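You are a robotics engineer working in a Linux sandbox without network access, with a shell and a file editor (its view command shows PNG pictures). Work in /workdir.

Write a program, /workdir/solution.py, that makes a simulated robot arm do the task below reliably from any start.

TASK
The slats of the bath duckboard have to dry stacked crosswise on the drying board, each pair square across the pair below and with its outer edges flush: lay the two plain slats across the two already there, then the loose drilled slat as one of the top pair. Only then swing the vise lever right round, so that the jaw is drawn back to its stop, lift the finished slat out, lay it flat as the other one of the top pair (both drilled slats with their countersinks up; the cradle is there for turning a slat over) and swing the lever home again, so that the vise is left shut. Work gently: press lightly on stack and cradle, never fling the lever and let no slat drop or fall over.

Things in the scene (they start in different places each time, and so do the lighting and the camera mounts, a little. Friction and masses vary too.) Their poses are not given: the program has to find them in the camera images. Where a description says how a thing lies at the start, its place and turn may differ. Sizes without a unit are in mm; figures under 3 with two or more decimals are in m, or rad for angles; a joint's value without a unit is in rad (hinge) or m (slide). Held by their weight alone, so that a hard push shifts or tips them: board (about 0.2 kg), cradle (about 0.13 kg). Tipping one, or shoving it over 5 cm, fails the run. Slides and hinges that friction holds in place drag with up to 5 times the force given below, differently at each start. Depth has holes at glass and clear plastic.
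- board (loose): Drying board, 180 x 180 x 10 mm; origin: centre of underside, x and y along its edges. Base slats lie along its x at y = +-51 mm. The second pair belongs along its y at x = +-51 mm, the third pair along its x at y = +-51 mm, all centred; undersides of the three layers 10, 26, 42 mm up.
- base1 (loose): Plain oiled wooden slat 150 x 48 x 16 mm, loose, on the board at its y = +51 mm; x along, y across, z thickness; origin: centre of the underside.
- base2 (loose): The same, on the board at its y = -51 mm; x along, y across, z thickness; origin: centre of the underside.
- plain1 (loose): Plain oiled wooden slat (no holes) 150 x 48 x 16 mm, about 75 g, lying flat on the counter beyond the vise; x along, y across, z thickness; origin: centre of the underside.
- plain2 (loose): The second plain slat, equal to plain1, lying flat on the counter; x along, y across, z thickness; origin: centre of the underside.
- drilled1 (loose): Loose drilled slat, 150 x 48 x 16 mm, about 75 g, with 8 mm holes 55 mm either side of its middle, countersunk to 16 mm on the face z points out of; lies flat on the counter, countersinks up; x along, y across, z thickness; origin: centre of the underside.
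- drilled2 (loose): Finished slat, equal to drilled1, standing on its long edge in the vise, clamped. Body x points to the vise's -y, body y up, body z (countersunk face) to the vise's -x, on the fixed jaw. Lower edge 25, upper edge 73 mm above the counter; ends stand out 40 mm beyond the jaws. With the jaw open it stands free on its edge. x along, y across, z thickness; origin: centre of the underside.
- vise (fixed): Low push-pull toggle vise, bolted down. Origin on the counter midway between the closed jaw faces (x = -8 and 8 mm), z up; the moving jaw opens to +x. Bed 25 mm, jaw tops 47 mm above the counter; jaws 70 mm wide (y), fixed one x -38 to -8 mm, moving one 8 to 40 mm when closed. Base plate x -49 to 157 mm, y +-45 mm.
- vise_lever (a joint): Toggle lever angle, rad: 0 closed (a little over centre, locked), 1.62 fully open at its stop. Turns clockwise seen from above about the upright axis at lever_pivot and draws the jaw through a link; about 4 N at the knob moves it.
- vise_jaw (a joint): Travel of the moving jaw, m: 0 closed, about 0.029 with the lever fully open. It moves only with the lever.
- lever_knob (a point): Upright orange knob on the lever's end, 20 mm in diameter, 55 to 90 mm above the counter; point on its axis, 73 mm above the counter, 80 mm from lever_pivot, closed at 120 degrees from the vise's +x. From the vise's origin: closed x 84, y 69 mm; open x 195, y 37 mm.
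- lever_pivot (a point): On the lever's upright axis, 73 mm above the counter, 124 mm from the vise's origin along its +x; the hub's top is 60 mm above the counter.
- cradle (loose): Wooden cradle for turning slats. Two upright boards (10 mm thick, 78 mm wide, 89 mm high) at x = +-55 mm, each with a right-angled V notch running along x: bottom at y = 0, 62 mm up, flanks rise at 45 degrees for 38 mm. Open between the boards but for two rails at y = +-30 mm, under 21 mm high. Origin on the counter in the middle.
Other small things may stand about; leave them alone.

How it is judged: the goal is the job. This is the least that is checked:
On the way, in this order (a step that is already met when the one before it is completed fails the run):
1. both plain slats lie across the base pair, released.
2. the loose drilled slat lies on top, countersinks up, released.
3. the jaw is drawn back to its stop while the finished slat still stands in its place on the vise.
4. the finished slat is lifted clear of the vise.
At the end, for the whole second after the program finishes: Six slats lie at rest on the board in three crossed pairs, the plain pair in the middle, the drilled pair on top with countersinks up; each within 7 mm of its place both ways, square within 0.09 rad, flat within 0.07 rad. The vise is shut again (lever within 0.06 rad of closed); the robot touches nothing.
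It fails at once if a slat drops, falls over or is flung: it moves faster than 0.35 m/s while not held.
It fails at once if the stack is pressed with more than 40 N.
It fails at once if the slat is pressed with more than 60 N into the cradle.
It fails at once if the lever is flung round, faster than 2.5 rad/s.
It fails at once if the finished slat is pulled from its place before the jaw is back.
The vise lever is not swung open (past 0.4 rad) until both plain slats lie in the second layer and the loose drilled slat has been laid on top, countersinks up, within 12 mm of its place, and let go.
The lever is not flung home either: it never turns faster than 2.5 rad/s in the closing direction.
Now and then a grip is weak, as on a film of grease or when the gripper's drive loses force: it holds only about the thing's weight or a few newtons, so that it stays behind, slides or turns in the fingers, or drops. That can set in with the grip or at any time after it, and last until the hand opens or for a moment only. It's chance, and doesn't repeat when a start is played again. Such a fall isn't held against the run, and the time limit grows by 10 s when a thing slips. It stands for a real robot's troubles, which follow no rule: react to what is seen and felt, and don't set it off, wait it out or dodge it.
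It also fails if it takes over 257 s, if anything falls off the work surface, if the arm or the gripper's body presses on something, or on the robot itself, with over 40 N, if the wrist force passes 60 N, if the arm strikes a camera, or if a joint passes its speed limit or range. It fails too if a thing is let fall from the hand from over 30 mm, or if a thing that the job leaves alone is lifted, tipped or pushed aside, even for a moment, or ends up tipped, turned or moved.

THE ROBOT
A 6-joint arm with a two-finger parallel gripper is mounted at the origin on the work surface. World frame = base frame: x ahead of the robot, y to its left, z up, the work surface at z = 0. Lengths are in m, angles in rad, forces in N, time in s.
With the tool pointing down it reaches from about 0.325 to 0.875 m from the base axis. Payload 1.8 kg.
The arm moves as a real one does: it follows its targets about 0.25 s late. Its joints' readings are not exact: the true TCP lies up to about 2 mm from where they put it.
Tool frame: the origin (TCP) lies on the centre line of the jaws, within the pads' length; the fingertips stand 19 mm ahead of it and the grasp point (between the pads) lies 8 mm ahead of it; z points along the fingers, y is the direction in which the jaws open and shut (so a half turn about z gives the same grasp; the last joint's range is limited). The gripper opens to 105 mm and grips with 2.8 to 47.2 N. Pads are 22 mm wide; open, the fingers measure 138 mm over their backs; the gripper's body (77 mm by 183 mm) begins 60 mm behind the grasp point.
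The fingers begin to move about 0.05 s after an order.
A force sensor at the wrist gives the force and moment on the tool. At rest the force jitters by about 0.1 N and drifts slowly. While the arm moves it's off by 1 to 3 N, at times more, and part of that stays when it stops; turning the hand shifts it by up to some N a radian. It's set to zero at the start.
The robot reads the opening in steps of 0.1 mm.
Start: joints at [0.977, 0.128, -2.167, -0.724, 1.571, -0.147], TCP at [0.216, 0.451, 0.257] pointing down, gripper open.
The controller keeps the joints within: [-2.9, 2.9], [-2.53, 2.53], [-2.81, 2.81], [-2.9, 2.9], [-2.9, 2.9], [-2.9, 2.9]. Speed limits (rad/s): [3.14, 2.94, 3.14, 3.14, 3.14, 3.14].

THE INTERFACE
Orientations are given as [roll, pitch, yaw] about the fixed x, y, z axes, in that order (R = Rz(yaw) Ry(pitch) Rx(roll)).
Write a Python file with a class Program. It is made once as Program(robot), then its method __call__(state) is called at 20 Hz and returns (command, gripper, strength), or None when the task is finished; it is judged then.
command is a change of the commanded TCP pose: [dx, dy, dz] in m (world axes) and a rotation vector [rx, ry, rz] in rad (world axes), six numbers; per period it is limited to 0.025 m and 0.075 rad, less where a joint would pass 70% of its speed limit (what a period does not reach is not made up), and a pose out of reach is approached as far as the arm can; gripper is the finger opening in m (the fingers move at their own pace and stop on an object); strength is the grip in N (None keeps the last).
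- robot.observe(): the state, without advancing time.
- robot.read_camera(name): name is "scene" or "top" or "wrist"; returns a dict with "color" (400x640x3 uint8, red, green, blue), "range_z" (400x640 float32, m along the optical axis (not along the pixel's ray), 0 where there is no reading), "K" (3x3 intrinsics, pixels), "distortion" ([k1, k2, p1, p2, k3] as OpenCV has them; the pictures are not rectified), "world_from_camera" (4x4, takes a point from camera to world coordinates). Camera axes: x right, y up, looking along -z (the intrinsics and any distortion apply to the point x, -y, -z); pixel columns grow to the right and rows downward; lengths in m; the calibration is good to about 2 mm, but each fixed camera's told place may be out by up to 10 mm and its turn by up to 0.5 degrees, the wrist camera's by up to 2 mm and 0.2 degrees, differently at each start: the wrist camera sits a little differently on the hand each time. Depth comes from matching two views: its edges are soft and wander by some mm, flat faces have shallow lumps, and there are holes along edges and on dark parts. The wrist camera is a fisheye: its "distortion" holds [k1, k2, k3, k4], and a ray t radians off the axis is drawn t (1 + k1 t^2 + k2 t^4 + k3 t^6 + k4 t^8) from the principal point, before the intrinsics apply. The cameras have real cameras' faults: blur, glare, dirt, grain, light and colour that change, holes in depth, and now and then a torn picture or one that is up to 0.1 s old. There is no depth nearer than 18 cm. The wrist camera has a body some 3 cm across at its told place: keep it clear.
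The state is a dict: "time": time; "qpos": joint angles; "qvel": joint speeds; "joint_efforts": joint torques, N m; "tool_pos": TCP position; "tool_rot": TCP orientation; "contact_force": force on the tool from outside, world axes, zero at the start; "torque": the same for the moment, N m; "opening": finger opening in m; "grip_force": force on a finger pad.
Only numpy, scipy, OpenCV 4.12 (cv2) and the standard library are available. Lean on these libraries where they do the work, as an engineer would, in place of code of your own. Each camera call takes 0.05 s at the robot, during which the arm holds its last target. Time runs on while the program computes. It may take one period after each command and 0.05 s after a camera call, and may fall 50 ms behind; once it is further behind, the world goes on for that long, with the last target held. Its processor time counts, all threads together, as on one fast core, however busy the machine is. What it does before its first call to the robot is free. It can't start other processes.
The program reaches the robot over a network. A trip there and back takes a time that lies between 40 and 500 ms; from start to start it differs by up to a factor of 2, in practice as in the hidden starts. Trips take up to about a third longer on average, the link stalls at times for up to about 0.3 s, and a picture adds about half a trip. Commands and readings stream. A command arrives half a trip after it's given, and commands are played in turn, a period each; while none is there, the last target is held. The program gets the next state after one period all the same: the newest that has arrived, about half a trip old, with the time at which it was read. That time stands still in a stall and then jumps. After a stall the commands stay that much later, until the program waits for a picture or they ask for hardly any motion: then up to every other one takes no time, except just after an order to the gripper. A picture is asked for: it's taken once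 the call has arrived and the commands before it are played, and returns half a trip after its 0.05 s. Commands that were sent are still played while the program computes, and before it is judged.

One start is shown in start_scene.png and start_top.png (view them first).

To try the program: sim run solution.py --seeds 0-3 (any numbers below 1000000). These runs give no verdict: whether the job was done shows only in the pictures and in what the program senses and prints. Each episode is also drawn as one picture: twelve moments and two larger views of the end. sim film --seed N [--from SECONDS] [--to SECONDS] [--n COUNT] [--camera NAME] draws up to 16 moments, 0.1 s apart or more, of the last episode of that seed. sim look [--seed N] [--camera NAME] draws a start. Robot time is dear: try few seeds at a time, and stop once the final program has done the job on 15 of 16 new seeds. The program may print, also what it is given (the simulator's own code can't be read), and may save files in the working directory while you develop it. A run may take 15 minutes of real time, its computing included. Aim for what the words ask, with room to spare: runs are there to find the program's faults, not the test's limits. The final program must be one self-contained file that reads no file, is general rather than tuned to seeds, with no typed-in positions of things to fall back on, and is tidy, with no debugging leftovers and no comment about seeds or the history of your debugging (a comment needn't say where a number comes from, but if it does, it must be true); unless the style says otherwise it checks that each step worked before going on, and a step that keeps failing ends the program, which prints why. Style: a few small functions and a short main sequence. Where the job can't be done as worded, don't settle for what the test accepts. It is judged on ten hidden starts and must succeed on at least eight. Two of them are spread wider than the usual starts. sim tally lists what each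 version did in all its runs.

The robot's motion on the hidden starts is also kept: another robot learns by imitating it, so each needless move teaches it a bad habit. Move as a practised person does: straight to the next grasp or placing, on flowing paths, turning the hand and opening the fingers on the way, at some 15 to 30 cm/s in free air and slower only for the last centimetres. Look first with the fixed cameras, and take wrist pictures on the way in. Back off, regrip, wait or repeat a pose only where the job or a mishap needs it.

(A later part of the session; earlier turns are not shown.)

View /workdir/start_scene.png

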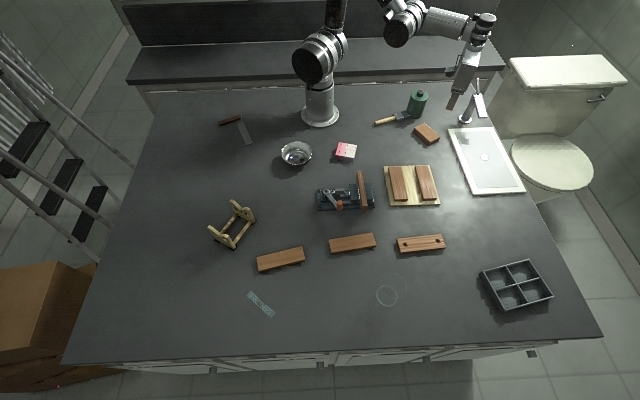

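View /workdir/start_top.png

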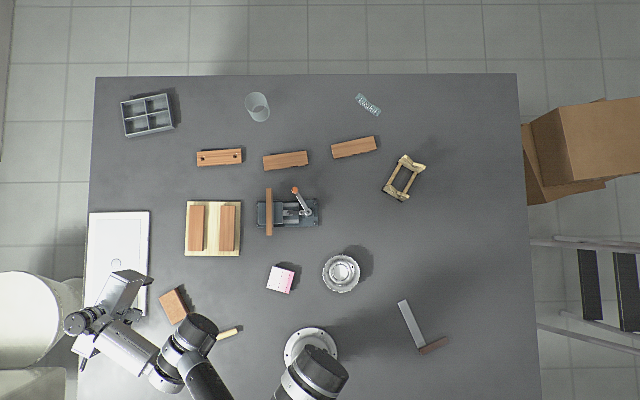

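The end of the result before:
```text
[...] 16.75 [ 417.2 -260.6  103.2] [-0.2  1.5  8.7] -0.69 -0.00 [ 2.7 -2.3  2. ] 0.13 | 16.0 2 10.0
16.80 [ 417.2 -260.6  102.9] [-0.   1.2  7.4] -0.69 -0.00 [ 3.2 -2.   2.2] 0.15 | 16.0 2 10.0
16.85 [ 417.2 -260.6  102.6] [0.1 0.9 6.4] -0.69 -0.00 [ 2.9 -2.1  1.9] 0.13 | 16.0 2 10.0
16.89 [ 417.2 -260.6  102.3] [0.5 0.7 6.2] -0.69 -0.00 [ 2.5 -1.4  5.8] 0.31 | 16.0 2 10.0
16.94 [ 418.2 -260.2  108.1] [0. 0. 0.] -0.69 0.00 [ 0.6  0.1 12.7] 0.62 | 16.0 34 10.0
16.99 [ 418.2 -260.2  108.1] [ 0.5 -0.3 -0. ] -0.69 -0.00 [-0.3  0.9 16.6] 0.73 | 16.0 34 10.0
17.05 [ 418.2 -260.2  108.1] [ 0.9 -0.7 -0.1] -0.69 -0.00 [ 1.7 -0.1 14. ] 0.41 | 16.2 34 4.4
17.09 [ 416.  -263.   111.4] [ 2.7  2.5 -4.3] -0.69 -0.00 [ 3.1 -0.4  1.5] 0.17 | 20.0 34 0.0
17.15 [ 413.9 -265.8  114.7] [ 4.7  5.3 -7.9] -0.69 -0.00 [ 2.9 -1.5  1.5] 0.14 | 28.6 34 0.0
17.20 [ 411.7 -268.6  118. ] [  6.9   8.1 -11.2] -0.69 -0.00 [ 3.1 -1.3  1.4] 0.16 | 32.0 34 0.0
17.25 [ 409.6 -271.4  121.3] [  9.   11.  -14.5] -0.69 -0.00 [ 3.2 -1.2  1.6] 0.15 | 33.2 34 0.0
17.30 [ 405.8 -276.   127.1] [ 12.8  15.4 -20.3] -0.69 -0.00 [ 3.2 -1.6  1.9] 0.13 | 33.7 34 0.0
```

```bash
cd /workdir && cat -n solution.py | sed -n 1,450p
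```

```bash
cd /workdir && cat -n solution.py | sed -n 450,900p; cat hooks.py; cat ed.py lg.py
```

```text
     1	"""Stack the duckboard slats crosswise, taking the last one from the vise by way of the cradle.
     2	
     3	The fixed cameras find everything roughly; a wrist picture on the way in fixes each pose.
     4	Motions are generators that yield one command per period. Poses are 4x4 matrices.
     5	"""
     6	from collections import deque, namedtuple
     7	from contextlib import suppress
     8	from dataclasses import dataclass
     9	from itertools import product
    10	
    11	import cv2
    12	import numpy as np
    13	from numpy.linalg import inv, norm
    14	from scipy.ndimage import map_coordinates
    15	from scipy.optimize import least_squares
    16	from scipy.spatial.transform import Rotation
    17	
    18	cv2.setNumThreads(1)
    19	
    20	PERIOD = 0.05
    21	FAST, NEAR, SLOW, CREEP = 0.26, 0.18, 0.06, 0.006    # m/s
    22	TURN_RATE, LEVER_RATE = 1.2, 0.9                     # rad/s
    23	SLAT_GRIP, KNOB_GRIP = 10.0, 7.0                     # N; light, so the pads slide under strain
    24	ARM_STIFFNESS = 6000.0                               # N/m
    25	REACH = 0.335, 0.865                                 # m from the base axis
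    26	LENGTH, WIDTH, THICK = 0.150, 0.048, 0.016
    27	FINGERTIP, FINGER_GAP = 0.019, 0.009
    28	LOOK_DISTANCE, CARRY_HEIGHT = 0.125, 0.145
    29	PIVOT_X, LEVER_ARM, LEVER_HOME, LEVER_OPEN = 0.124, 0.080, np.radians(120), 1.62
    30	KNOB_TOP, KNOB_WIDTH, NOTCH_HEIGHT = 0.090, 0.020, 0.062
    31	
    32	
    33	class Mishap(Exception):
    34	    """A step went wrong and may be tried again."""
    35	
    36	
    37	class Failure(Exception):
    38	    """The job cannot go on."""
    39	
    40	
    41	# ---------------------------------------------------------------- geometry
    42	
    43	def pose(x=0.0, y=0.0, z=0.0, roll=0.0, pitch=0.0, yaw=0.0):
    44	    T = np.eye(4)
    45	    T[:3, :3] = Rotation.from_euler("xyz", [roll, pitch, yaw]).as_matrix()
    46	    T[:3, 3] = x, y, z
    47	    return T
    48	
    49	
    50	def apply(T, points):
    51	    return np.asarray(points) @ T[:3, :3].T + T[:3, 3]
    52	
    53	
    54	def wrap(angle):
    55	    return (angle + np.pi) % (2 * np.pi) - np.pi
    56	
    57	
    58	def six(T):
    59	    """Position and angles of a hand pose, in the ranges that the wrist passes without a jump."""
    60	    roll, pitch, yaw = Rotation.from_matrix(T[:3, :3]).as_euler("xyz")
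    61	    bearing = np.arctan2(T[1, 3], T[0, 3])
    62	    return np.r_[T[:3, 3], roll % (2 * np.pi), pitch, bearing + wrap(yaw - bearing)]
    63	
    64	
    65	Box = namedtuple("Box", "centre half wood")
    66	
    67	
    68	def box(x, y, top, dx, dy, dz, wood=0.0):
    69	    """A block of a model, in mm; wood says how warm its colour is."""
    70	    return Box(np.array([x, y, top - dz / 2]) / 1000, np.array([dx, dy, dz]) / 2000, wood)
    71	
    72	
    73	def distance(model, points):
    74	    """How far points lie outside a model (negative inside)."""
    75	    return np.min([(np.abs(points - b.centre) - b.half).max(-1) for b in model], axis=0)
    76	
    77	
    78	def outline(model):
    79	    """Points along the top edges of a model's blocks, and their outward normals."""
    80	    points, normals = [], []
    81	    for b, axis, sign in product(model, (0, 1), (-1, 1)):
    82	        normal, along = sign * np.eye(3)[axis], np.eye(3)[1 - axis]
    83	        count = round(b.half[1 - axis] / 0.002)
    84	        steps = np.linspace(-1, 1, count + 2)[1:-1, None]
    85	        points.append(b.centre + b.half * (normal + [0, 0, 1] + steps * along))
    86	        normals.append(np.tile(normal, (count, 1)))
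    87	    return np.vstack(points), np.vstack(normals)
    88	
    89	
    90	def strip(width):
    91	    """The upper part of a slat that shows a side of this width."""
    92	    return [box(0, 0, 16, 150, width * 1000, 16, wood=1)]
    93	
    94	
    95	def layer_block(level, side):
    96	    """A slat in its place on the board; level 0 is the base pair."""
    97	    if level == 1:
    98	        return box(51 * side, 0, 42, 48, 150, 16, wood=1)
    99	    return box(0, 51 * side, 26 + 16 * level, 150, 48, 16, wood=1)
   100	
   101	
   102	def hand_model(opening):
   103	    """Fingers, body and camera in the tool frame, with the space that they come in through."""
   104	    fingers = [box(0, side * (opening * 500 + 8.25), 19, 26, 16.5, 71) for side in (-1, 1)]
   105	    return fingers + [box(0, 0, -52, 77, 183, 300), box(75, 0, -116, 40, 40, 200)]
   106	
   107	
   108	SLAT = [box(0, 0, 8, 150, 48, 16, wood=1)]
   109	BOARD = [box(0, 0, 10, 180, 180, 10, wood=0.7), layer_block(0, -1), layer_block(0, 1)]
   110	VISE = [box(54, 0, 10, 206, 90, 10), box(64, 0, 25, 48, 70, 25), box(1, 0, 47, 78, 70, 47),
   111	        box(80, 0, 44, 80, 16, 44), box(124, 0, 57, 24, 24, 57)]
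   112	SHUT_VISE = VISE + [box(0, 0, 73, 16, 150, 48, wood=1), box(84, 69, 90, 20, 20, 35, wood=1),
   113	                    box(113, 20, 53, 16, 18, 8), box(102, 38, 53, 16, 18, 8), box(92, 54, 53, 16, 14, 8)]
   114	CRADLE = [box(0, y, 20, 100, 11, 11, wood=0.7) for y in (-30, 30)] + [
   115	    box(x, y, top, 10, dy, top, wood=0.7) for x in (-55, 55)
   116	    for y, top, dy in ((-33, 89, 12), (-18, 80, 18), (0, 66, 18), (18, 80, 18), (33, 89, 12))]
   117	
   118	
   119	Side = namedtuple("Side", "frame width depth roll")    # the frame's z points out of the side
   120	SQUARE_ROLLS = (0, np.pi / 2, -np.pi / 2, np.pi)       # top face, edges, underside
   121	
   122	
   123	@dataclass(eq=False)
   124	class Slat:
   125	    pose: np.ndarray            # at its centre; z points out of the face that belongs on top
   126	    drilled: bool
   127	    mishaps: int = 0            # after one, the wrong face may be up
   128	
   129	    def side(self, roll=None):
   130	        """The slat as seen from a direction rolled about its length; by default, the best to grasp from."""
   131	        if roll is None:
   132	            sides = [self.side(roll) for roll in SQUARE_ROLLS]
   133	            return max(sides, key=lambda side: min(side.frame[2, 2], 0.62))
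   134	        c, s = np.abs([np.cos(roll), np.sin(roll)]).round(9)
   135	        width, depth = c * WIDTH + s * THICK, s * WIDTH + c * THICK
   136	        return Side(self.pose @ pose(roll=roll) @ pose(z=depth / 2), width, depth, roll)
   137	
   138	    def upright_side(self):
   139	        """The slat as seen by a hand whose jaws shut horizontally."""
   140	        return self.side(np.arctan2(-self.pose[2, 1], self.pose[2, 2]))
   141	
   142	
   143	# ---------------------------------------------------------------- perception
   144	
   145	class View:
   146	    """One picture: world points per pixel (NaN without depth), brightness and warmth of colour."""
   147	    rays = {}
   148	
   149	    def __init__(self, name, shot, offset=0.0):
   150	        self.close = name == "wrist"
   151	        self.lens = cv2.fisheye if self.close else cv2
   152	        self.K, self.D = np.array(shot["K"], float), np.array(shot["distortion"], float)
   153	        self.told = shot["world_from_camera"]
   154	        self.T = self.told @ pose(x=offset) @ np.diag([1.0, -1, -1, 1])
   155	        depth = shot["range_z"].copy()
   156	        lens = self.K.tobytes(), self.D.tobytes()
   157	        if lens not in self.rays:
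   158	            pixels = np.dstack(np.meshgrid(*map(np.arange, depth.shape[::-1]))).astype(float)
   159	            flat = self.lens.undistortPoints(pixels.reshape(-1, 1, 2), self.K, self.D)
   160	            self.rays[lens] = np.float32(np.dstack([flat.reshape(pixels.shape), np.ones(depth.shape)]))
   161	        self.blind = cv2.morphologyEx(np.uint8(depth == 0), cv2.MORPH_OPEN, np.ones((7, 7)))
   162	        depth[(depth == 0) | (cv2.dilate(self.blind, np.ones((7, 7))) > 0)] = np.nan
   163	        depth *= self.depth_scale(self.rays[lens], depth)
   164	        self.cloud = cv2.transform(self.rays[lens] * depth[..., None], self.T[:3])
   165	        rgb = cv2.GaussianBlur(np.float32(shot["color"]), (0, 0), 0.7) + 8
   166	        self.grey, warmth = cv2.log(rgb[..., 1]), cv2.log(rgb[..., 0] / rgb[..., 2])
   167	        counter = np.abs(self.cloud[::6, ::6, 2]) < 0.005
   168	        self.wood = np.clip((warmth - np.median(warmth[::6, ::6][counter])) / 0.5, 0, 1)
   169	
   170	    def depth_scale(self, rays, depth):
   171	        """The factor on depth, per pixel, that puts the counter at z = 0."""
   172	        x, _, z = apply(self.T, (rays[::6, ::6] * depth[::6, ::6, None]).reshape(-1, 3)).T
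   173	        low = (np.abs(z) < 0.04) & (x > 0.1)
   174	        if low.sum() < 200:
   175	            raise Mishap("the picture does not show the counter")
   176	        A, z, height = rays[::6, ::6].reshape(-1, 3)[low], z[low], self.T[2, 3]
   177	        fit = np.array([0, 0, np.percentile(z, 20)])
   178	        for band in (0.006, 0.005, 0.004, 0.003):
   179	            near = np.abs(z - A @ fit) < band
   180	            fit = np.linalg.lstsq(A[near], z[near], rcond=None)[0]
   181	        if self.close and abs(fit[2]) > 0.03 * height:
   182	            raise Mishap("the picture is out of date")
   183	        return height / (height - rays @ np.float32(fit))
   184	
   185	    def project(self, points):
   186	        """Columns and rows at which world points appear."""
   187	        local = apply(inv(self.T), points).reshape(-1, 1, 3)
   188	        return self.lens.projectPoints(local, np.zeros(3), np.zeros(3), self.K, self.D)[0][:, 0].T
   189	
   190	    def sample(self, image, points):
   191	        """The image's values where world points appear; NaN outside the picture."""
   192	        u, v = np.round(self.project(points)).astype(int)
   193	        inside = (u >= 0) & (u < image.shape[1]) & (v >= 0) & (v < image.shape[0])
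   194	        values = np.full((len(u), *image.shape[2:]), np.nan)
   195	        values[inside] = image[v[inside], u[inside]]
   196	        return values.reshape(*points.shape[:-1], *image.shape[2:])
   197	
   198	
   199	class Plan:
   200	    """A map of height (in slat thicknesses) and wood colour, seen down the z axis of a frame."""
   201	
   202	    def __init__(self, view, frame, reach, cell):
   203	        self.frame, self.cell = frame, cell
   204	        self.middle = np.round(np.array(reach) / cell).astype(int)
   205	        shape, step = 2 * self.middle + 1, 2 if view.close else 1
   206	        points = apply(inv(frame), view.cloud[::step, ::step].reshape(-1, 3))
   207	        keep = (np.abs(points) < [*(self.middle * cell), 0.12]).all(1)
   208	        points, wood = points[keep], view.wood[::step, ::step].ravel()[keep]
   209	        index = (np.round(points[:, :2] / cell).astype(int) + self.middle) @ [shape[1], 1]
   210	        weights = np.maximum(points[:, 2], 0) / THICK, wood, None
   211	        sums = np.stack([np.bincount(index, w, shape.prod()).reshape(shape) for w in weights])
   212	        height, wood, count = (cv2.GaussianBlur(np.float32(s), (0, 0), 0.6) for s in sums)
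   213	        self.image = np.dstack([height, wood]) / np.maximum(count, 1e-3)[..., None]
   214	        self.seen = np.minimum(count / 0.2, 1)
   215	        self.grid = grid(self.middle, cell)
   216	
   217	    def merge(self, other):
   218	        """Add another camera's map, shifted onto this one, and split their difference in place."""
   219	        own, new = np.clip(self.image, 0, 2), np.clip(other.image, 0, 2)
   220	        match = cv2.matchTemplate(own, new[6:-6, 6:-6], cv2.TM_CCOEFF_NORMED)
   221	        shift = np.array(cv2.minMaxLoc(match)[3][::-1]) - 6
   222	        image, seen = (np.roll(a, shift, (0, 1)) for a in (other.image, other.seen))
   223	        height = self.image[..., 0] * self.seen + image[..., 0] * seen
   224	        self.image[..., 0] = height / np.maximum(self.seen + seen, 1e-3)
   225	        self.image[..., 1] = np.maximum(self.image[..., 1], image[..., 1])
   226	        self.seen = np.maximum(self.seen, seen)
   227	        self.frame = self.frame @ pose(*(-shift * self.cell / 2))
   228	
   229	    def search(self, model, yaws, within=np.inf):
   230	        """The pose at which a model explains the map best, and the share that it explains."""
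   231	        fields = [*np.moveaxis(self.image, 2, 0), (self.image ** 2).sum(2), 1]
   232	        allowed, found = np.uint8(norm(self.grid, axis=2) <= within), []
   233	        for yaw in yaws:
   234	            shape, mask = template(model, yaw, self.cell)
   235	            kernels = shape[..., 0], shape[..., 1], mask, (shape ** 2).sum(2)
   236	            height, wood, present, expected = (
   237	                cv2.filter2D(field * self.seen, -1, kernel, borderType=cv2.BORDER_CONSTANT)
   238	                for field, kernel in zip(fields, kernels))
   239	            score = (2 * (height + wood) - present) / (0.8 * expected + 0.2 * kernels[3].sum())
   240	            _, best, _, (j, i) = cv2.minMaxLoc(score, allowed)
   241	            found.append((self.frame @ pose(*self.grid[i, j], yaw=yaw), best))
   242	        return max(found, key=lambda item: item[1])
   243	
   244	    def take(self, name, model, turn):
   245	        """Find a thing anywhere on the map and wipe it off."""
   246	        T, score = self.search(model, np.radians(np.arange(0, turn, 10)))
   247	        if score < (0.3 if model is CRADLE else 0.55):
   248	            raise Mishap(f"the {name} is not to be seen")
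   249	        local = apply(inv(T) @ self.frame, self.grid)
   250	        for b in model:
   251	            self.image[(np.abs(local - b.centre) - b.half)[..., :2].max(2) < 0.004] = 0
   252	        return T
   253	
   254	
   255	def grid(middle, cell):
   256	    """Points of a plane grid that runs so many cells to either side of the origin."""
   257	    i, j = np.mgrid[-middle[0]:middle[0] + 1, -middle[1]:middle[1] + 1]
   258	    return np.dstack([i, j, 0 * i]) * cell
   259	
   260	
   261	def radius(model):
   262	    return max(norm((np.abs(b.centre) + b.half)[:2]) for b in model) + 0.012
   263	
   264	
   265	def template(model, yaw, cell):
   266	    """A model's own map, and the mask of the area that it and a narrow margin cover."""
   267	    x, y, _ = np.moveaxis(grid([int(radius(model) / cell)] * 2, cell) @ pose(yaw=yaw)[:3, :3], 2, 0)
   268	    image, mask = np.zeros((*x.shape, 2)), np.zeros(x.shape)
   269	    for b in sorted(model, key=lambda b: b.centre[2] + b.half[2]):
   270	        out = np.maximum(np.abs(x - b.centre[0]) - b.half[0], np.abs(y - b.centre[1]) - b.half[1])
   271	        share = np.clip(0.5 - out / (1.5 * cell), 0, 1)[..., None]
   272	        image += share * ([(b.centre[2] + b.half[2]) / THICK, b.wood] - image)
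   273	        mask[out < 0.012] = 1
   274	    return np.float32(image), np.float32(mask)
   275	
   276	
   277	def snap(view, model, T):
   278	    """Slide a model in its plane onto the steps in depth; also gives the share of edges found."""
   279	    points, normals = outline(model)
   280	    probes = points[:, None] + np.linspace(-0.007, 0.007, 15)[:, None] * normals[:, None]
   281	    A = np.c_[normals[:, :2], np.cross(points, normals)[:, 2]]
   282	    for _ in range(4):
   283	        drop = points[:, 2:] - apply(inv(T), view.sample(view.cloud, apply(T, probes)))[..., 2]
   284	        level = np.minimum(np.fmax.reduce(drop[:, -3:], axis=1) / 2, 0.02)
   285	        on, off = np.abs(drop) < level[:, None], drop >= level[:, None]
   286	        found = (level > 0.003) & (np.abs(drop[:, :3]) < 0.005).any(1) & ((on | off).sum(1) > 11)
   287	        sight = apply(inv(T), view.T[:3, 3]) - points
   288	        side_face = level * np.maximum((sight * normals).sum(1), 0) / sight[:, 2]
   289	        offset = np.where(found, (on.sum(1) - off.sum(1)) * 0.0005 - side_face, 0)
   290	        weighted = A.T * found / (1 + (offset / 0.003) ** 2)
   291	        x, y, yaw = np.linalg.solve(weighted @ A + np.diag([0.5, 0.5, 0.002]), weighted @ offset)
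   292	        T = T @ pose(x, y, yaw=yaw)
   293	    return T, np.mean(found & (np.abs(offset) < 0.003))
   294	
   295	
   296	def locate(view, name, model, guess, least):
   297	    """The pose of a thing near a guess; least is the share of its edges that must be seen."""
   298	    plan = Plan(view, guess, [radius(model) + 0.035] * 2, 0.004)
   299	    rough, _ = plan.search(model, np.radians(np.arange(-12, 13, 4)), within=0.035)
   300	    T, share = max((snap(view, model, start) for start in (rough, guess)), key=lambda fit: fit[1])
   301	    if share < least:
   302	        raise Mishap(f"the {name} is not where it was expected")
   303	    return T
   304	
   305	
   306	def locate_slat(view, slat):
   307	    side = slat.side()
   308	    guess = side.frame @ pose(z=-THICK)
   309	    slat.pose = locate(view, "slat", strip(side.width), guess, 0.45) @ inv(guess) @ slat.pose
   310	
   311	
   312	def held_shift(view, hand, grasp, width):
   313	    """How far the held slat is from where the grasp has it, in its side's frame; None if it is not there.
   314	
   315	    The slat is too near for depth, so its outline is that of the blind patch ahead of the fingers.
   316	    """
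   317	    inside, outside = (cv2.distanceTransform(mask, cv2.DIST_L2, 5) for mask in (view.blind, 1 - view.blind))
   318	    side, edge = hand @ inv(grasp), outside - inside + 1    # the patch is about a pixel too wide
   319	    points, normals = outline(strip(width))
   320	    facing = ((apply(inv(side), view.T[:3, 3]) - points) * normals).sum(1) > 0
   321	    points[:, 2] = np.where(facing, -THICK, 0)
   322	    points = points[(apply(inv(grasp), points)[:, 0] > 0.02) & (view.project(apply(side, points))[1] > 10)]
   323	
   324	    def misfit(shift):
   325	        pixels = view.project(apply(side, points + shift))[::-1]
   326	        return np.r_[map_coordinates(edge, pixels, float, order=1, mode="nearest"), 100 * shift]
   327	
   328	    fit = least_squares(misfit, np.zeros(3), loss="soft_l1", f_scale=2, max_nfev=15)
   329	    return fit.x if np.mean(np.abs(fit.fun[:-3]) < 4) > 0.7 else None
   330	
   331	
   332	def countersunk(view, face):
   333	    """Whether the wood just round both holes is shaded otherwise than the grain beside it."""
   334	    turns = np.linspace(0, 2 * np.pi, 40, endpoint=False)
   335	    ring = 0.0064 * np.c_[np.cos(turns), np.sin(turns), 0 * turns]
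   336	    rims, *grain = (view.sample(view.grey, apply(face, np.vstack([ring + [x, 0, 0], ring - [x, 0, 0]])))
   337	                    for x in (0.055, 0.038, 0.034))
   338	    return np.nanmedian(np.abs(rims - np.mean(grain, axis=0))) > 0.12
   339	
   340	
   341	def hole_contrast(view, face):
   342	    """How much darker than the wood around them both hole places on a slat's face are."""
   343	    spots = cv2.morphologyEx(view.grey, cv2.MORPH_BLACKHAT, np.ones((7, 7)))
   344	    patches = [apply(face, grid([4, 4], 0.003) + [x, 0, 0]) for x in (-0.055, 0.055)]
   345	    return min(np.nan_to_num(view.sample(spots, patch)).max() for patch in patches)
   346	
   347	
   348	def survey(views):
   349	    """Rough poses of vise, board, cradle and the loose slats (the drilled one last)."""
   350	    plan, other = (Plan(view, pose(x=0.55), (0.35, 0.65), 0.008) for view in views)
   351	    plan.merge(other)
   352	    things = [plan.take("vise", SHUT_VISE, 360), plan.take("board", BOARD, 180)]
   353	    slats = [plan.take("loose slat", strip(WIDTH), 180) for _ in range(3)]
   354	    things.append(plan.take("cradle", CRADLE, 180))
   355	
   356	    def holes(T):
   357	        own = (Plan(view, T, (0.12, 0.12), 0.004).search(strip(WIDTH), [0], 0.03)[0] for view in views)
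   358	        return sum(hole_contrast(view, S @ pose(z=THICK)) for view, S in zip(views, own))
   359	
   360	    slats.sort(key=holes)
   361	    return *things, [Slat(T @ pose(z=THICK / 2), drilled=T is slats[-1]) for T in slats]
   362	
   363	
   364	def glassware(views, known):
   365	    """Points on free counter that are without depth for both fixed cameras, as a glass is."""
   366	    points = grid([58, 108], 0.006) + [0.55, 0, 0.075]
   367	    clear = [view.sample(cv2.dilate(view.blind, np.ones((5, 5))), points) == 1 for view in views]
   368	    points = points[np.all(clear, axis=0)]
   369	    free = np.all([distance(model, apply(inv(T), points * [1, 1, 0])) > 0.025 for model, T in known], axis=0)
   370	    return np.vstack([points[free] + [0, 0, dz] for dz in (-0.03, 0, 0.025)])
   371	
   372	
   373	def lever_pose(vise, angle):
   374	    """A frame on the knob's top, with x along the lever."""
   375	    return vise @ pose(x=PIVOT_X, yaw=LEVER_HOME - angle) @ pose(x=LEVER_ARM, z=KNOB_TOP)
   376	
   377	
   378	def lever_angle(vise, point):
   379	    x, y, _ = apply(inv(vise), point)
   380	    return LEVER_HOME - np.arctan2(y, x - PIVOT_X)
   381	
   382	
   383	def find_knob(view, vise):
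   384	    points = view.cloud[np.abs(view.cloud[..., 2] - KNOB_TOP) < 0.005]
   385	    reach = norm(apply(inv(vise), points)[:, :2] - [PIVOT_X, 0], axis=1)
   386	    points = points[np.abs(reach - LEVER_ARM) < 0.016]
   387	    if len(points) < 80:
   388	        raise Mishap("the lever's knob is not to be seen")
   389	    return points[norm(points - np.median(points, axis=0), axis=1) < 0.015].mean(0)
   390	
   391	
   392	def slat_from_points(points):
   393	    """The pose of a slat whose largest visible side these points hold, or None."""
   394	    a, b, c = np.random.default_rng(0).choice(points, (3, 80))
   395	    normals = np.cross(b - a, c - a)
   396	    normals /= norm(normals, axis=1, keepdims=True) + 1e-12
   397	    flat = np.abs(points @ normals.T - (a * normals).sum(1)) < 0.003
   398	    points = points[flat[:, np.argmax(flat.sum(0) * (np.abs(normals[:, 2]) > 0.5))]]
   399	    centre = points.mean(0)
   400	    x, _, z = np.linalg.svd(points - centre, full_matrices=False)[2]
   401	    z = z * np.sign(z[2])
   402	    T = pose(*centre)
   403	    T[:3, :3] = np.c_[x, np.cross(z, x), z]
   404	    low, high = np.percentile(apply(inv(T), points), [1, 99], axis=0)
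   405	    length, width, _ = high - low
   406	    if not (0.1 < length < 0.175 and width < 0.06):
   407	        return None
   408	    T = T @ pose(*(low + high)[:2] / 2)
   409	    return T @ (pose(z=-THICK / 2) if width > 0.028 else pose(z=-WIDTH / 2, roll=np.pi / 2))
   410	
   411	
   412	def find_stray(view, known, near):
   413	    """The slat nearest to a point, among the wood that none of the known things accounts for."""
   414	    mask = (view.wood > 0.3) & (view.cloud[..., 2] > 0.007) & (view.cloud[..., 2] < 0.14)
   415	    points, margin = view.cloud[mask], 0.005 if view.close else 0.015
   416	    mask[mask] = np.all([distance(model, apply(inv(T), points)) > margin for model, T in known], axis=0)
   417	    size = 5 if view.close else 2
   418	    closed = cv2.morphologyEx(np.uint8(mask), cv2.MORPH_CLOSE, np.ones((3, 3)))
   419	    _, labels, stats, _ = cv2.connectedComponentsWithStats(
   420	        cv2.morphologyEx(closed, cv2.MORPH_OPEN, np.ones((size, size))))
   421	    large = 1 + np.flatnonzero(stats[1:, cv2.CC_STAT_AREA] > 25 * size ** 2)
   422	    found = [slat_from_points(view.cloud[mask & (labels == label)][::size]) for label in large]
   423	    found = [T for T in found if T is not None]
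   424	    if not found:
   425	        raise Mishap("the slat is not to be seen")
   426	    return min(found, key=lambda T: norm(T[:3, 3] - near))
   427	
   428	
   429	def room_for(model, T, obstacles):
   430	    """The gap between a model and the obstacles, ignoring a stray point or two."""
   431	    return np.partition(distance(model, apply(inv(T), obstacles)), 2)[2]
   432	
   433	
   434	def plan_grasp(side, turn, obstacles):
   435	    """The hand's pose in a side's frame, central and square if there is room; None if there is none at all."""
   436	    hand = hand_model(side.width + 2 * FINGER_GAP)
   437	    corners = np.vstack([b.centre + b.half * list(product((-1, 1), repeat=3)) for b in hand])
   438	    bite, options = 0.018 if side.width == THICK else side.depth - 0.004, []
   439	    for shift, lean, less in product((0, -0.015, 0.015, -0.03, 0.03, -0.045, 0.045),
   440	                                     (0, -0.2, 0.2, -0.4, 0.4), (0, 0.003)):
   441	        tip = pose(shift, 0, less - bite + 0.011 * abs(np.sin(lean)), pitch=lean)
   442	        grasp = tip @ turn @ pose(z=FINGERTIP, roll=np.pi)
   443	        T = side.frame @ grasp
   444	        room = min(room_for(hand, T, obstacles), apply(T, corners)[:, 2].min() + 0.004)
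   445	        options.append((min(room, 0.007) - 0.07 * abs(shift) - 0.004 * abs(lean) - 0.5 * less, room, grasp))
   446	        if options[0][1] > 0.005:
   447	            break
   448	    _, room, grasp = max(options, key=lambda option: option[0])
   449	    return grasp if room > 0 else None
   450
```

```text
   450	
   451	
   452	def plan_push(slat, obstacles):
   453	    """Hand poses between which shut fingers push a wedged slat lengthwise to where it can be grasped."""
   454	    heading = np.arctan2(slat.pose[1, 0], slat.pose[0, 0])
   455	    for way, end in product((0.05, 0.09), (0, np.pi)):
   456	        line = pose(*slat.pose[:3, 3], yaw=heading + end)
   457	        moved = Slat(pose(*way * line[:3, 0]) @ slat.pose, slat.drilled)
   458	        hands = [line @ pose(x, 0, FINGERTIP - 0.003, roll=np.pi, yaw=np.pi / 2)
   459	                 for x in np.linspace(-0.105, way - 0.092, 4)]
   460	        if (all(room_for(hand_model(0), T, obstacles) > 0.001 for T in hands)
   461	                and room_for(SLAT, moved.pose, obstacles) > -0.004
   462	                and plan_grasp(moved.upright_side(), pose(), obstacles) is not None):
   463	            return hands[0], hands[-1]
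   464	    raise Failure("a slat lies where the hand has no room to take it")
   465	
   466	
   467	# ---------------------------------------------------------------- motion
   468	
   469	class Arm:
   470	    """Turns paths into commands. A target is a hand's six() and the opening; recent targets are
   471	    averaged, which rounds the corners within and between moves."""
   472	    WINDOW = np.hanning(10)[1:-1] / np.hanning(10).sum()
   473	
   474	    def __init__(self, robot, state):
   475	        self.robot, self.state = robot, state
   476	        self.sent = six(self.pose)
   477	        self.target = np.r_[self.sent, state["opening"]]
   478	        self.recent = deque([self.sent] * len(self.WINDOW), maxlen=len(self.WINDOW))
   479	        self.strength = SLAT_GRIP
   480	        self.held = None            # width of what is between the fingers
   481	        self.camera_mount = inv(self.pose) @ robot.read_camera("wrist")["world_from_camera"]
   482	        self.camera_offset = 0.0    # of the wrist camera from its told place, along the jaws
   483	
   484	    @property
   485	    def pose(self):
   486	        return pose(*self.state["tool_pos"], *self.state["tool_rot"])
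   487	
   488	    @property
   489	    def force(self):
   490	        return np.array(self.state["contact_force"])
   491	
   492	    def view(self, name="wrist"):
   493	        return View(name, self.robot.read_camera(name), self.camera_offset if name == "wrist" else 0.0)
   494	
   495	    def half_turn(self, hand_pose):
   496	        """No turn or a half turn, whichever makes hand_pose(turn) the easier one to reach."""
   497	        def effort(turn):
   498	            x, y, *_, yaw = six(hand_pose(turn))
   499	            twist = abs(yaw - np.arctan2(y, x))
   500	            return abs(yaw - self.target[5]) + 0.5 * twist + 10 * (twist > 2.5)
   501	        return min((pose(), pose(yaw=np.pi)), key=effort)
   502	
   503	    def send(self, target):
   504	        """One period towards a target, keeping watch on the grip."""
   505	        self.target = np.array(target)
   506	        self.recent.append(self.target[:6].copy())
   507	        step = self.WINDOW @ self.recent - self.sent
   508	        step /= max(1, norm(step[:3]) / 0.024, norm(step[3:]) / 0.07)
   509	        turn = Rotation.from_euler("xyz", (self.sent + step)[3:]) * Rotation.from_euler("xyz", self.sent[3:]).inv()
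   510	        self.sent = self.sent + step
   511	        yield np.r_[step[:3], turn.as_rotvec()], float(target[6]), self.strength
   512	        if self.held and self.state["opening"] > self.held + 0.003:    # forced apart
   513	            self.strength = min(self.strength + 2, 25.0)
   514	        if self.held and self.state["opening"] < self.held - 0.006:
   515	            self.held = None
   516	            raise Mishap("it slipped from the fingers")
   517	
   518	    def move(self, *legs, opening=None, until=None):
   519	        """Go through (pose, speed) legs; true if until() ended the move."""
   520	        for T, speed in legs:
   521	            goal = np.r_[six(T), self.target[6] if opening is None else opening]
   522	            step = goal - self.target
   523	            seconds = max(norm(step[:3]) / speed, norm(step[3:6]) / TURN_RATE, PERIOD)
   524	            for target in np.linspace(self.target, goal, round(seconds / PERIOD) + 1)[1:]:
   525	                target[:2] *= np.clip(norm(target[:2]), *REACH) / norm(target[:2])
   526	                yield from self.send(target)
   527	                if until and until():
   528	                    return True
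   529	        return False
   530	
   531	    def creep(self, path, until):
   532	        """Follow a path, a pose per period, until something is felt; it holds still while the link stalls."""
   533	        for T in path:
   534	            stamp = self.state["time"]
   535	            yield from self.send(np.r_[six(T), self.target[6]])
   536	            while self.state["time"] == stamp:
   537	                yield from self.send(self.target)
   538	            if until():
   539	                return
   540	
   541	    def ease(self):
   542	        """Bring the target straight back to where the hand is, which takes the load off a contact."""
   543	        self.recent.extend([six(self.pose)] * len(self.WINDOW))
   544	        yield from self.send(np.r_[six(self.pose), self.target[6]])
   545	
   546	    def wait(self, seconds, until=None):
   547	        for _ in range(round(seconds / PERIOD)):
   548	            if until and until():
   549	                return
   550	            yield from self.send(self.target)
   551	
   552	    def close(self, width, strength):
   553	        """Shut the fingers softly on a thing of known width; gives the force that this puts on the hand."""
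   554	        yield from self.wait(1.3, until=lambda: norm(self.state["tool_pos"] - self.target[:3]) < 0.006)
   555	        self.strength, unloaded = strength, self.force
   556	        while self.target[6] > max(width - 0.012, 0.004):
   557	            yield from self.send(self.target - [0, 0, 0, 0, 0, 0, 0.004])
   558	        yield from self.wait(0.6, until=lambda: self.state["grip_force"] > strength / 2)
   559	        if abs(self.state["opening"] - width) > 0.004:
   560	            raise Mishap("the fingers did not close on it")
   561	        self.held = width
   562	        return self.force - unloaded
   563	
   564	    def let_go(self):
   565	        self.held, width = None, min(self.state["opening"], 0.085)
   566	        self.target[6] = width + 2 * FINGER_GAP
   567	        yield from self.ease()
   568	        yield from self.wait(1.0, until=lambda: self.state["opening"] > width + 0.003)
   569	
   570	    def look(self, T, read, opening=None):
   571	        """Come down the hand's axis to a pose and read a wrist picture, taken on the way."""
   572	        yield from self.move((T @ pose(z=-0.03), FAST), (T @ pose(z=0.02), 0.08), opening=opening)
   573	        return (yield from self.read(read))
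   574	
   575	    def look_back(self, read):
   576	        """Rise from what was let go and read a wrist picture, taken on the way."""
   577	        T = self.pose
   578	        yield from self.move(*((pose(z=z) @ T, speed) for z, speed in ((0.015, 0.12), (0.105, FAST), (0.135, 0.08))))
   579	        return (yield from self.read(read))
   580	
   581	    def read(self, read):
   582	        """Read a wrist picture; a spoilt one is taken again."""
   583	        for _ in range(2):
   584	            try:
   585	                return read(self.view())
   586	            except Mishap:
   587	                yield from self.wait(0.25)
   588	        return read(self.view())
   589	
   590	    def sits_well(self, view, grasp):
   591	        """Whether the held slat is still as it was grasped; small shifts are taken into account."""
   592	        if self.held not in (WIDTH, THICK):
   593	            return False
   594	        grasp[1, 3] = 0
   595	        shift = held_shift(view, view.told @ inv(self.camera_mount), grasp, self.held)
   596	        if shift is None or abs(shift[0]) > 0.012 or abs(shift[2]) > 0.009 * WIDTH / self.held:
   597	            return False
   598	        if abs(shift[0]) > 0.003:
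   599	            grasp[0, 3] -= shift[0]
   600	        if self.held == WIDTH:    # the jaws centre the slat, so a sideways shift is the camera's
   601	            grasp[1, 3] = -shift[1]
   602	            self.camera_offset -= 0.7 * shift[1] * grasp[1, 1]
   603	        return True
   604	
   605	    def set_down(self, T, sure=True):
   606	        """Lower the held slat until it is borne, at about the hand pose T, and let go."""
   607	        hanging = [self.force[2]]
   608	
   609	        def borne():
   610	            height, force = self.state["tool_pos"][2] - T[2, 3], self.force[2]
   611	            if height > 0.008:
   612	                hanging.append(force)
   613	            return force - hanging[0] > 9 or (height < 0.004 and force - np.median(hanging[-9:]) > 3)
   614	
   615	        speeds = (NEAR, SLOW, 0.03) if sure else (0.04, 0.02, 0.02)
   616	        above = [(pose(z=z) @ T, speed) for z, speed in zip((0.035, 0.008, 0.001), speeds)]
   617	        last = (pose(z=z) @ T for z in np.arange(0.001, -0.010, -CREEP * PERIOD))
   618	        if not (yield from self.move(*above, until=borne)):
   619	            yield from self.creep(last, borne)
   620	        yield from self.let_go()
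   621	
   622	
   623	# ---------------------------------------------------------------- the job
   624	
   625	class Program:
   626	    def __init__(self, robot):
   627	        self.robot, self.arm, self.steps = robot, None, self.run()
   628	        self.vise = self.board = self.cradle = self.slats = self.glass = None
   629	        self.lever, self.pile = 0.0, list(BOARD)
   630	
   631	    def __call__(self, state):
   632	        self.arm = self.arm or Arm(self.robot, state)
   633	        self.arm.state = state
   634	        try:
   635	            return next(self.steps, None)
   636	        except (Failure, Mishap) as reason:
   637	            print(f"Stopped: {reason}.")
   638	            return None
   639	
   640	    def run(self):
   641	        self.find_things()
   642	        *plain, drilled, finished = self.slats
   643	        plain.sort(key=lambda slat: norm(slat.pose[:3, 3] - self.board[:3, 3]))
   644	        yield from self.stack(plain[0], layer_block(1, -1))
   645	        yield from self.stack(plain[1], layer_block(1, 1))
   646	        yield from self.stack(drilled, layer_block(2, -1))
   647	        yield from self.swing_lever(LEVER_OPEN)
   648	        finished.pose = self.in_vise()
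   649	        yield from self.stack(finished, layer_block(2, 1))
   650	        yield from self.swing_lever(0.0)
   651	        yield from self.arm.wait(0.35)
   652	        print("Done: the slats are stacked and the vise is shut.")
   653	
   654	    def find_things(self):
   655	        for _ in range(4):
   656	            try:
   657	                views = [self.arm.view(name) for name in ("top", "scene")]
   658	                self.vise, self.board, self.cradle, self.slats = survey(views)
   659	            except Mishap as mishap:
   660	                reason = mishap
   661	                continue
   662	            self.slats.append(Slat(self.in_vise(), drilled=True))
   663	            self.glass = glassware(views, self.known(but=None))
   664	            return
   665	        raise Failure(reason)
   666	
   667	    def in_vise(self):
   668	        """The finished slat's pose on the vise's bed, countersinks to the fixed jaw."""
   669	        return self.vise @ pose(z=0.049, roll=np.pi / 2, yaw=-np.pi / 2)
   670	
   671	    def known(self, but):
   672	        """Models and poses of everything that has been found, but for one slat."""
   673	        knob = [box(0, 0, 0, 20, 20, 35)], lever_pose(self.vise, self.lever)
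   674	        slats = [(SLAT, slat.pose) for slat in self.slats if slat is not but]
   675	        return [(BOARD, self.board), (VISE, self.vise), (CRADLE, self.cradle), knob, *slats]
   676	
   677	    def obstacles(self, view, but):
   678	        """Points that the hand must miss: those in the picture, the glass and the known things."""
   679	        seen = view.cloud[::4, ::4].reshape(-1, 3)
   680	        tops = np.vstack([apply(T, outline(model)[0]) for model, T in self.known(but)])
   681	        walls = [tops[tops[:, 2] > 0.06] * [1, 1, share] for share in (0.8, 0.6, 0.4)]
   682	        points, side = np.vstack([seen[seen[:, 2] > 0.006], self.glass, tops, *walls]), but.side()
   683	        x, y, z = apply(inv(side.frame), points).T
   684	        own = (np.abs(x) < LENGTH / 2 + 0.012) & (np.abs(y) < side.width / 2 + 0.006) & (z < 0.008)
   685	        return np.vstack([points[~own & (np.hypot(x, y) < 0.22)], np.ones((3, 3))])    # never empty
   686	
   687	    def stack(self, slat, place):
   688	        """Bring a slat to its place, through the cradle if it has to be turned."""
   689	        for _ in range(9):
   690	            try:
   691	                side, grasp = yield from self.approach(slat)
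   692	                yield from self.pick(slat, side, grasp)
   693	                if side.roll:
   694	                    yield from self.lay_in_cradle(slat, side, grasp)
   695	                elif (yield from self.lay_on_stack(slat, grasp, place)):
   696	                    self.pile.append(place._replace(centre=apply(inv(self.board), slat.pose[:3, 3])))
   697	                    return
   698	            except Mishap as mishap:
   699	                if self.arm.held:
   700	                    raise Failure(mishap) from None
   701	                print(f"Trying again: {mishap}.")
   702	                yield from self.recover(slat)
   703	        raise Failure("a slat could not be brought to its place")
   704	
   705	    def approach(self, slat):
   706	        """Look at a slat on the way in; gives the side to take it by and the hand's pose in that side's frame."""
   707	        arm, seen, above = self.arm, slat.side(), pose(z=LOOK_DISTANCE, roll=np.pi)
   708	        turn = arm.half_turn(lambda turn: seen.frame @ turn @ above)
   709	        hover = seen.frame @ turn @ above
   710	        hover[2, 3] = max(hover[2, 3], 0.14)
   711	
   712	        def read(view):
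   713	            locate_slat(view, slat)
   714	            if slat.mishaps and slat.drilled and seen.width == WIDTH:
   715	                if countersunk(view, slat.side().frame) != (seen.roll == 0):
   716	                    slat.pose = slat.pose @ pose(roll=np.pi)
   717	            return self.obstacles(view, but=slat)
   718	
   719	        obstacles = yield from arm.look(hover, read, opening=seen.width + 2 * FINGER_GAP)
   720	        if slat.side().width != seen.width:
   721	            return (yield from self.approach(slat))
   722	        for side in (slat.side(), slat.upright_side()):    # a leaning slat is taken by its corners
   723	            grasp = plan_grasp(side, turn, obstacles)
   724	            if grasp is not None:
   725	                return side, grasp
   726	        yield from self.push(*plan_push(slat, obstacles))
   727	        raise Mishap("the slat was wedged in and had to be pushed free")
   728	
   729	    def push(self, start, end):
   730	        """Push along a line with shut fingers, giving up if it takes force."""
   731	        arm, unloaded = self.arm, self.arm.force
   732	        turn = arm.half_turn(lambda turn: start @ turn)
   733	        yield from arm.move((pose(z=0.13) @ start @ turn, FAST), opening=0.0)
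   734	        yield from arm.move((pose(z=0.04) @ start @ turn, 0.1), (start @ turn, 0.04), (end @ turn, 0.04),
   735	                            until=lambda: norm(arm.force - unloaded) > 10)
   736	        yield from arm.wait(0.6, until=lambda: norm(arm.force - unloaded) > 10)
   737	        yield from arm.ease()
   738	        yield from arm.move((pose(*0.1 * (start - end)[:3, 3]) @ arm.pose, 0.03))
   739	
   740	    def pick(self, slat, side, grasp):
   741	        """Grasp and lift a slat, and bring the grasp up to date with what is felt and seen."""
   742	        arm, unloaded = self.arm, self.arm.force
   743	        legs = [(side.frame @ pose(z=z) @ grasp, speed) for z, speed in ((0.04, NEAR), (0.01, 0.1), (0, SLOW))]
   744	        if (yield from arm.move(*legs, opening=side.width + 2 * FINGER_GAP,
   745	                                until=lambda: norm(arm.force - unloaded) > 12)):
   746	            yield from arm.ease()
   747	            raise Mishap("the hand met something on its way in")
   748	        strain = yield from arm.close(side.width, SLAT_GRIP)
   749	        T = pose(*strain[:2] / ARM_STIFFNESS) @ side.frame @ grasp
   750	        grasp[[0, 2], 3] = (inv(side.frame) @ arm.pose)[[0, 2], 3]
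   751	        rise = max(CARRY_HEIGHT - slat.pose[2, 3], 0.07)
   752	        yield from arm.move(*((pose(z=z) @ T, speed) for z, speed in ((0.004, 0.04), (0.015, 0.1), (rise, NEAR))))
   753	        if abs(grasp[0, 3]) > 0.01 and side.roll in SQUARE_ROLLS and slat.mishaps < 3:
   754	            yield from arm.wait(0.3)    # held off centre, it may have swung down
   755	            if not (yield from arm.read(lambda view: arm.sits_well(view, grasp))):
   756	                yield from arm.set_down(T, sure=False)
   757	                raise Mishap("the slat shifted in the fingers")
   758	
   759	    def lay_on_stack(self, slat, grasp, place):
   760	        """Lay the held slat in its place; true if it is then seen to lie there."""
   761	        arm = self.arm
   762	        face = pose(*place.centre + [0, 0, THICK / 2], yaw=np.pi / 2 * (place.half[1] > place.half[0]))
   763	        face = face @ arm.half_turn(lambda turn: self.board @ face @ turn @ grasp)
   764	
   765	        def before(view):
   766	            self.board = locate(view, "board", self.pile, self.board, 0.1)
   767	            return arm.sits_well(view, grasp)
   768	
   769	        def after(view):
   770	            self.board = locate(view, "board", self.pile, self.board, 0.1)
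   771	            slat.pose = self.board @ face @ pose(z=-THICK / 2)
   772	            locate_slat(view, slat)
   773	
   774	        sure = yield from arm.look(self.board @ pose(*-place.centre[:2] / 2, 0.08) @ face @ grasp, before)
   775	        yield from arm.set_down(self.board @ face @ grasp, sure)
   776	        yield from arm.look_back(after)
   777	        error = inv(self.board @ face) @ slat.side().frame
   778	        return np.abs(error[:2, 3]).max() < 0.0045 and abs(error[1, 0]) < 0.05
   779	
   780	    def lay_in_cradle(self, slat, side, grasp):
   781	        """Lay the held slat in the notch, with its top face as far up as the hand's tilt allows."""
   782	        arm = self.arm
   783	        roll = next(roll for roll in np.radians([45, -45, 135, -135]) if abs(wrap(roll + side.roll)) < 0.8)
   784	        turn = arm.half_turn(lambda turn: self.cradle @ turn @ grasp)
   785	        seat = turn @ pose(-0.3 * grasp[0, 3], np.sin(2 * roll) * (WIDTH - THICK) / 8 ** 0.5,
   786	                           NOTCH_HEIGHT + (WIDTH + THICK) / 8 ** 0.5, roll=roll)
   787	
   788	        def before(view):
   789	            self.cradle = locate(view, "cradle", CRADLE, self.cradle, 0.1)
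   790	            return arm.sits_well(view, grasp)
   791	
   792	        aside = pose(x=-0.045, y=3 * (side.width - THICK))    # so that the held slat does not hide the cradle
   793	        sure = yield from arm.look(self.cradle @ turn @ pose(z=0.19) @ grasp @ aside, before)
   794	        slat.pose = self.cradle @ seat
   795	        yield from arm.set_down(slat.side(side.roll).frame @ grasp, sure)
   796	        yield from arm.move((arm.pose @ pose(z=-0.02), 0.1), (arm.pose @ pose(z=-0.07), NEAR))
   797	
   798	    def recover(self, slat):
   799	        """Clear the hand and find out where the slat is now."""
   800	        arm = self.arm
   801	        x, y, *_, yaw = six(arm.pose)
   802	        if 0 < arm.target[6] < arm.state["opening"] - 0.002 and arm.state["grip_force"] > 0.5:
   803	            yield from arm.let_go()
   804	        yield from arm.move((pose(*arm.target[:6]) @ pose(z=-0.05), NEAR), (pose(x, y, 0.22, np.pi, 0, yaw), FAST))
   805	        yield from arm.wait(0.7)
   806	        for name in ("wrist", "scene", "top") * 2:
   807	            with suppress(Mishap):
   808	                T = find_stray(arm.view(name), self.known(but=slat), np.array([x, y, 0]))
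   809	                reversed_face = slat.drilled and T[:3, 2] @ slat.pose[:3, 2] < -0.5
   810	                slat.pose = T @ pose(roll=np.pi) if reversed_face else T    # likeliest: it faces as before
   811	                slat.mishaps += 1
   812	                return
   813	        raise Failure("a slat is lost")
   814	
   815	    def swing_lever(self, goal):
   816	        """Take the knob round to one of its stops and see that it is there."""
   817	        arm, above, sense = self.arm, pose(z=0.1, roll=np.pi), np.sign(goal - self.lever)
   818	        turn = arm.half_turn(lambda turn: lever_pose(self.vise, LEVER_OPEN / 2) @ turn @ above)
   819	        grasp = turn @ pose(z=-0.009, roll=np.pi)
   820	
   821	        def before(view):
   822	            if goal == LEVER_OPEN:
   823	                self.vise = locate(view, "vise", SHUT_VISE, self.vise, 0.15)
   824	            self.lever = lever_angle(self.vise, find_knob(view, self.vise))
   825	
   826	        def shortfall(view):
   827	            knob = find_knob(view, self.vise)
   828	            self.lever = lever_angle(self.vise, knob)
   829	            return sense * (goal - lever_angle(snap(view, VISE, self.vise)[0], knob))
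   830	
   831	        yield from arm.look(lever_pose(self.vise, self.lever) @ turn @ above, before, opening=0.04)
   832	        for _ in range(4):
   833	            try:
   834	                T = lever_pose(self.vise, self.lever) @ grasp
   835	                yield from arm.move((pose(z=0.09) @ T, NEAR), (pose(z=0.035) @ T, NEAR), (T, 0.09), opening=0.04)
   836	                yield from arm.close(KNOB_WIDTH, KNOB_GRIP)
   837	                yield from self.sweep(grasp, goal, sense)
   838	            except Mishap as mishap:
   839	                print(f"Trying again: {mishap}.")
   840	            yield from arm.let_go()
   841	            if (yield from arm.look_back(shortfall)) < 0.04:
   842	                return
   843	        raise Failure("the lever does not reach its stop")
   844	
   845	    def sweep(self, grasp, goal, sense):
   846	        """Carry the held knob along its arc, and on slowly until the stop forces the fingers apart."""
   847	        arm, openings = self.arm, []
   848	
   849	        def hand(angle):
   850	            return lever_pose(self.vise, angle) @ grasp
   851	
   852	        def stuck():
   853	            return norm(arm.force) > 40 or arm.state["opening"] > KNOB_WIDTH + 0.01
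   854	
   855	        def at_stop():
   856	            beyond = sense * (lever_angle(self.vise, arm.state["tool_pos"]) - goal)
   857	            openings.append(arm.state["opening"])
   858	            return beyond > 0.08 or stuck() or (beyond > -0.05 and openings[-1] > min(openings[-6:]) + 0.0003)
   859	
   860	        arc = np.arange(self.lever, goal + sense * 0.04, sense * LEVER_RATE * PERIOD)
   861	        if (yield from arm.move(*((hand(angle), FAST) for angle in arc[1:]), until=stuck)):
   862	            raise Mishap("the lever did not follow the hand")
   863	        last = goal + sense * np.arange(0.04, 0.28, 2 * CREEP * PERIOD / LEVER_ARM)
   864	        yield from arm.creep(map(hand, last), at_stop)

# ---- development hooks
import pickle as _pk, time as _tm, sys as _sys, traceback as _tb
_LOG=[];_PICS=[];_NOW=[0.]
_P=Program
def _say(*a): print(f"[{_NOW[0]:.1f}]",*a)
_snap=snap
_S=[]
def snap(view,model,T):
    R,s=_snap(view,model,T);_S.append(([tuple(b) for b in model],R,s))
    if len(_S)==2: view._rec.setdefault("fits",[]).append(max(_S,key=lambda f:f[2]));_S.clear()
    return R,s
_loc=locate
def locate(view,name,model,guess,least):
    try: T=_loc(view,name,model,guess,least)
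    except Mishap:
        _say("LOCATE FAILED",name,round(view._rec["fits"][-1][2],2)); raise
    d=inv(guess)@T
    if VERBOSE: _say(f"{name} share {view._rec['fits'][-1][2]:.2f} d=({d[0,3]*1e3:.1f},{d[1,3]*1e3:.1f},{d[1,0]:.3f})")
    return T
def _view(self,name="wrist"):
    shot=self.robot.read_camera(name); rec=dict(name=name,shot=shot,t=_NOW[0]);_PICS.append(rec)
    v=View(name,shot,self.camera_offset if name=='wrist' else 0.);v._rec=rec;return v
Arm.view=_view
_pg=plan_grasp
def plan_grasp(side,turn,obs):
    g=_pg(side,turn,obs)
    if g is None or abs(g[0,3])>1e-4 or abs(g[2,3]-(.007 if side.width==WIDTH else .001))>1e-4: _say("grasp roll",round(side.roll,2),g if g is None else (g[:3,3].round(4),g[0,2].round(2)))
    return g
_la=lever_angle
_fk=find_knob
def find_knob(view,v):
    p=_fk(view,v);_say(f"lever {_la(v,p):.3f} r={norm(apply(inv(v),p)[:2]-[PIVOT_X,0])*1e3:.1f}");return p
_hs=held_shift
def held_shift(*a):
    r=_hs(*a)
    if VERBOSE or r is None or abs(r).max()>.004: _say("held",None if r is None else (r*1e3).round(1))
    return r
_cs=countersunk
def countersunk(*a):
    r=_cs(*a);_say("countersunk",r);return r
_fs=find_stray
def find_stray(view,*a):
    _say("look",view._rec["name"]);r=_fs(view,*a);_say("stray",view._rec["name"],None if r is None else (r[:3,3].round(3),r[2,:3].round(2)));return r
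class Program(_P):
    def __call__(self,state):
        _NOW[0]=state["time"]
        try: out=super().__call__(state)
        except Exception: _tb.print_exc(file=_sys.stdout); out=None
        if out is not None: out=inject(self,state,out)
        _LOG.append((state,self.arm.target.copy(),self.arm.held))
        if out is None:
            s=_LOG[0][0]; tag=f"{_PICS[0]['shot']['world_from_camera'][0,3]*1e4:.0f}_{abs(_PICS[0]['shot']['world_from_camera'][1,3])*1e4:.0f}"
            for p in _PICS: p["shot"]=dict(p["shot"],color=cv2.imencode(".png",p["shot"]["color"])[1].ravel(),range_z=cv2.imencode(".png",np.uint16(np.clip(p["shot"]["range_z"]*1e4,0,65000)))[1].ravel())
            _pk.dump((_LOG,_PICS[-70:]),open(f"/workdir/data/run_{tag}.pkl","wb")); print("log",tag)
        return out
VERBOSE=True
def inject(p,state,out): return out
s=open('solution.py').read()
def rep(a,b):
    global s
    assert s.count(a)==1,(s.count(a),a)
    s=s.replace(a,b)
def between(a,b,new):
    global s
    i=s.index(a);j=s.index(b,i) if b else len(s);s=s[:i]+new+s[j:]
def save(): open('solution.py','w').write(s)
import pickle,sys,numpy as np
from solution import six,pose
np.set_printoptions(suppress=True,linewidth=200)
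log,pics=pickle.load(open(f'data/run_{sys.argv[1]}.pkl','rb'))
a,b=map(float,sys.argv[2:4]);k=int(sys.argv[4]) if len(sys.argv)>4 else 1
for st,c,h in [l for l in log if a<=l[0]['time']<=b][::k]:
    p=six(pose(*st['tool_pos'],*st['tool_rot']))
    print(f"{st['time']:.2f}",(c[:3]*1e3).round(1),((p[:3]-c[:3])*1e3).round(1),f"{c[5]:.2f} {p[5]-c[5]:.2f}",st['contact_force'].round(1),f"{st['torque'][2]:.2f} | {st['opening']*1e3:.1f} {c[6]*1e3:.0f} {st['grip_force']:.1f}")
```

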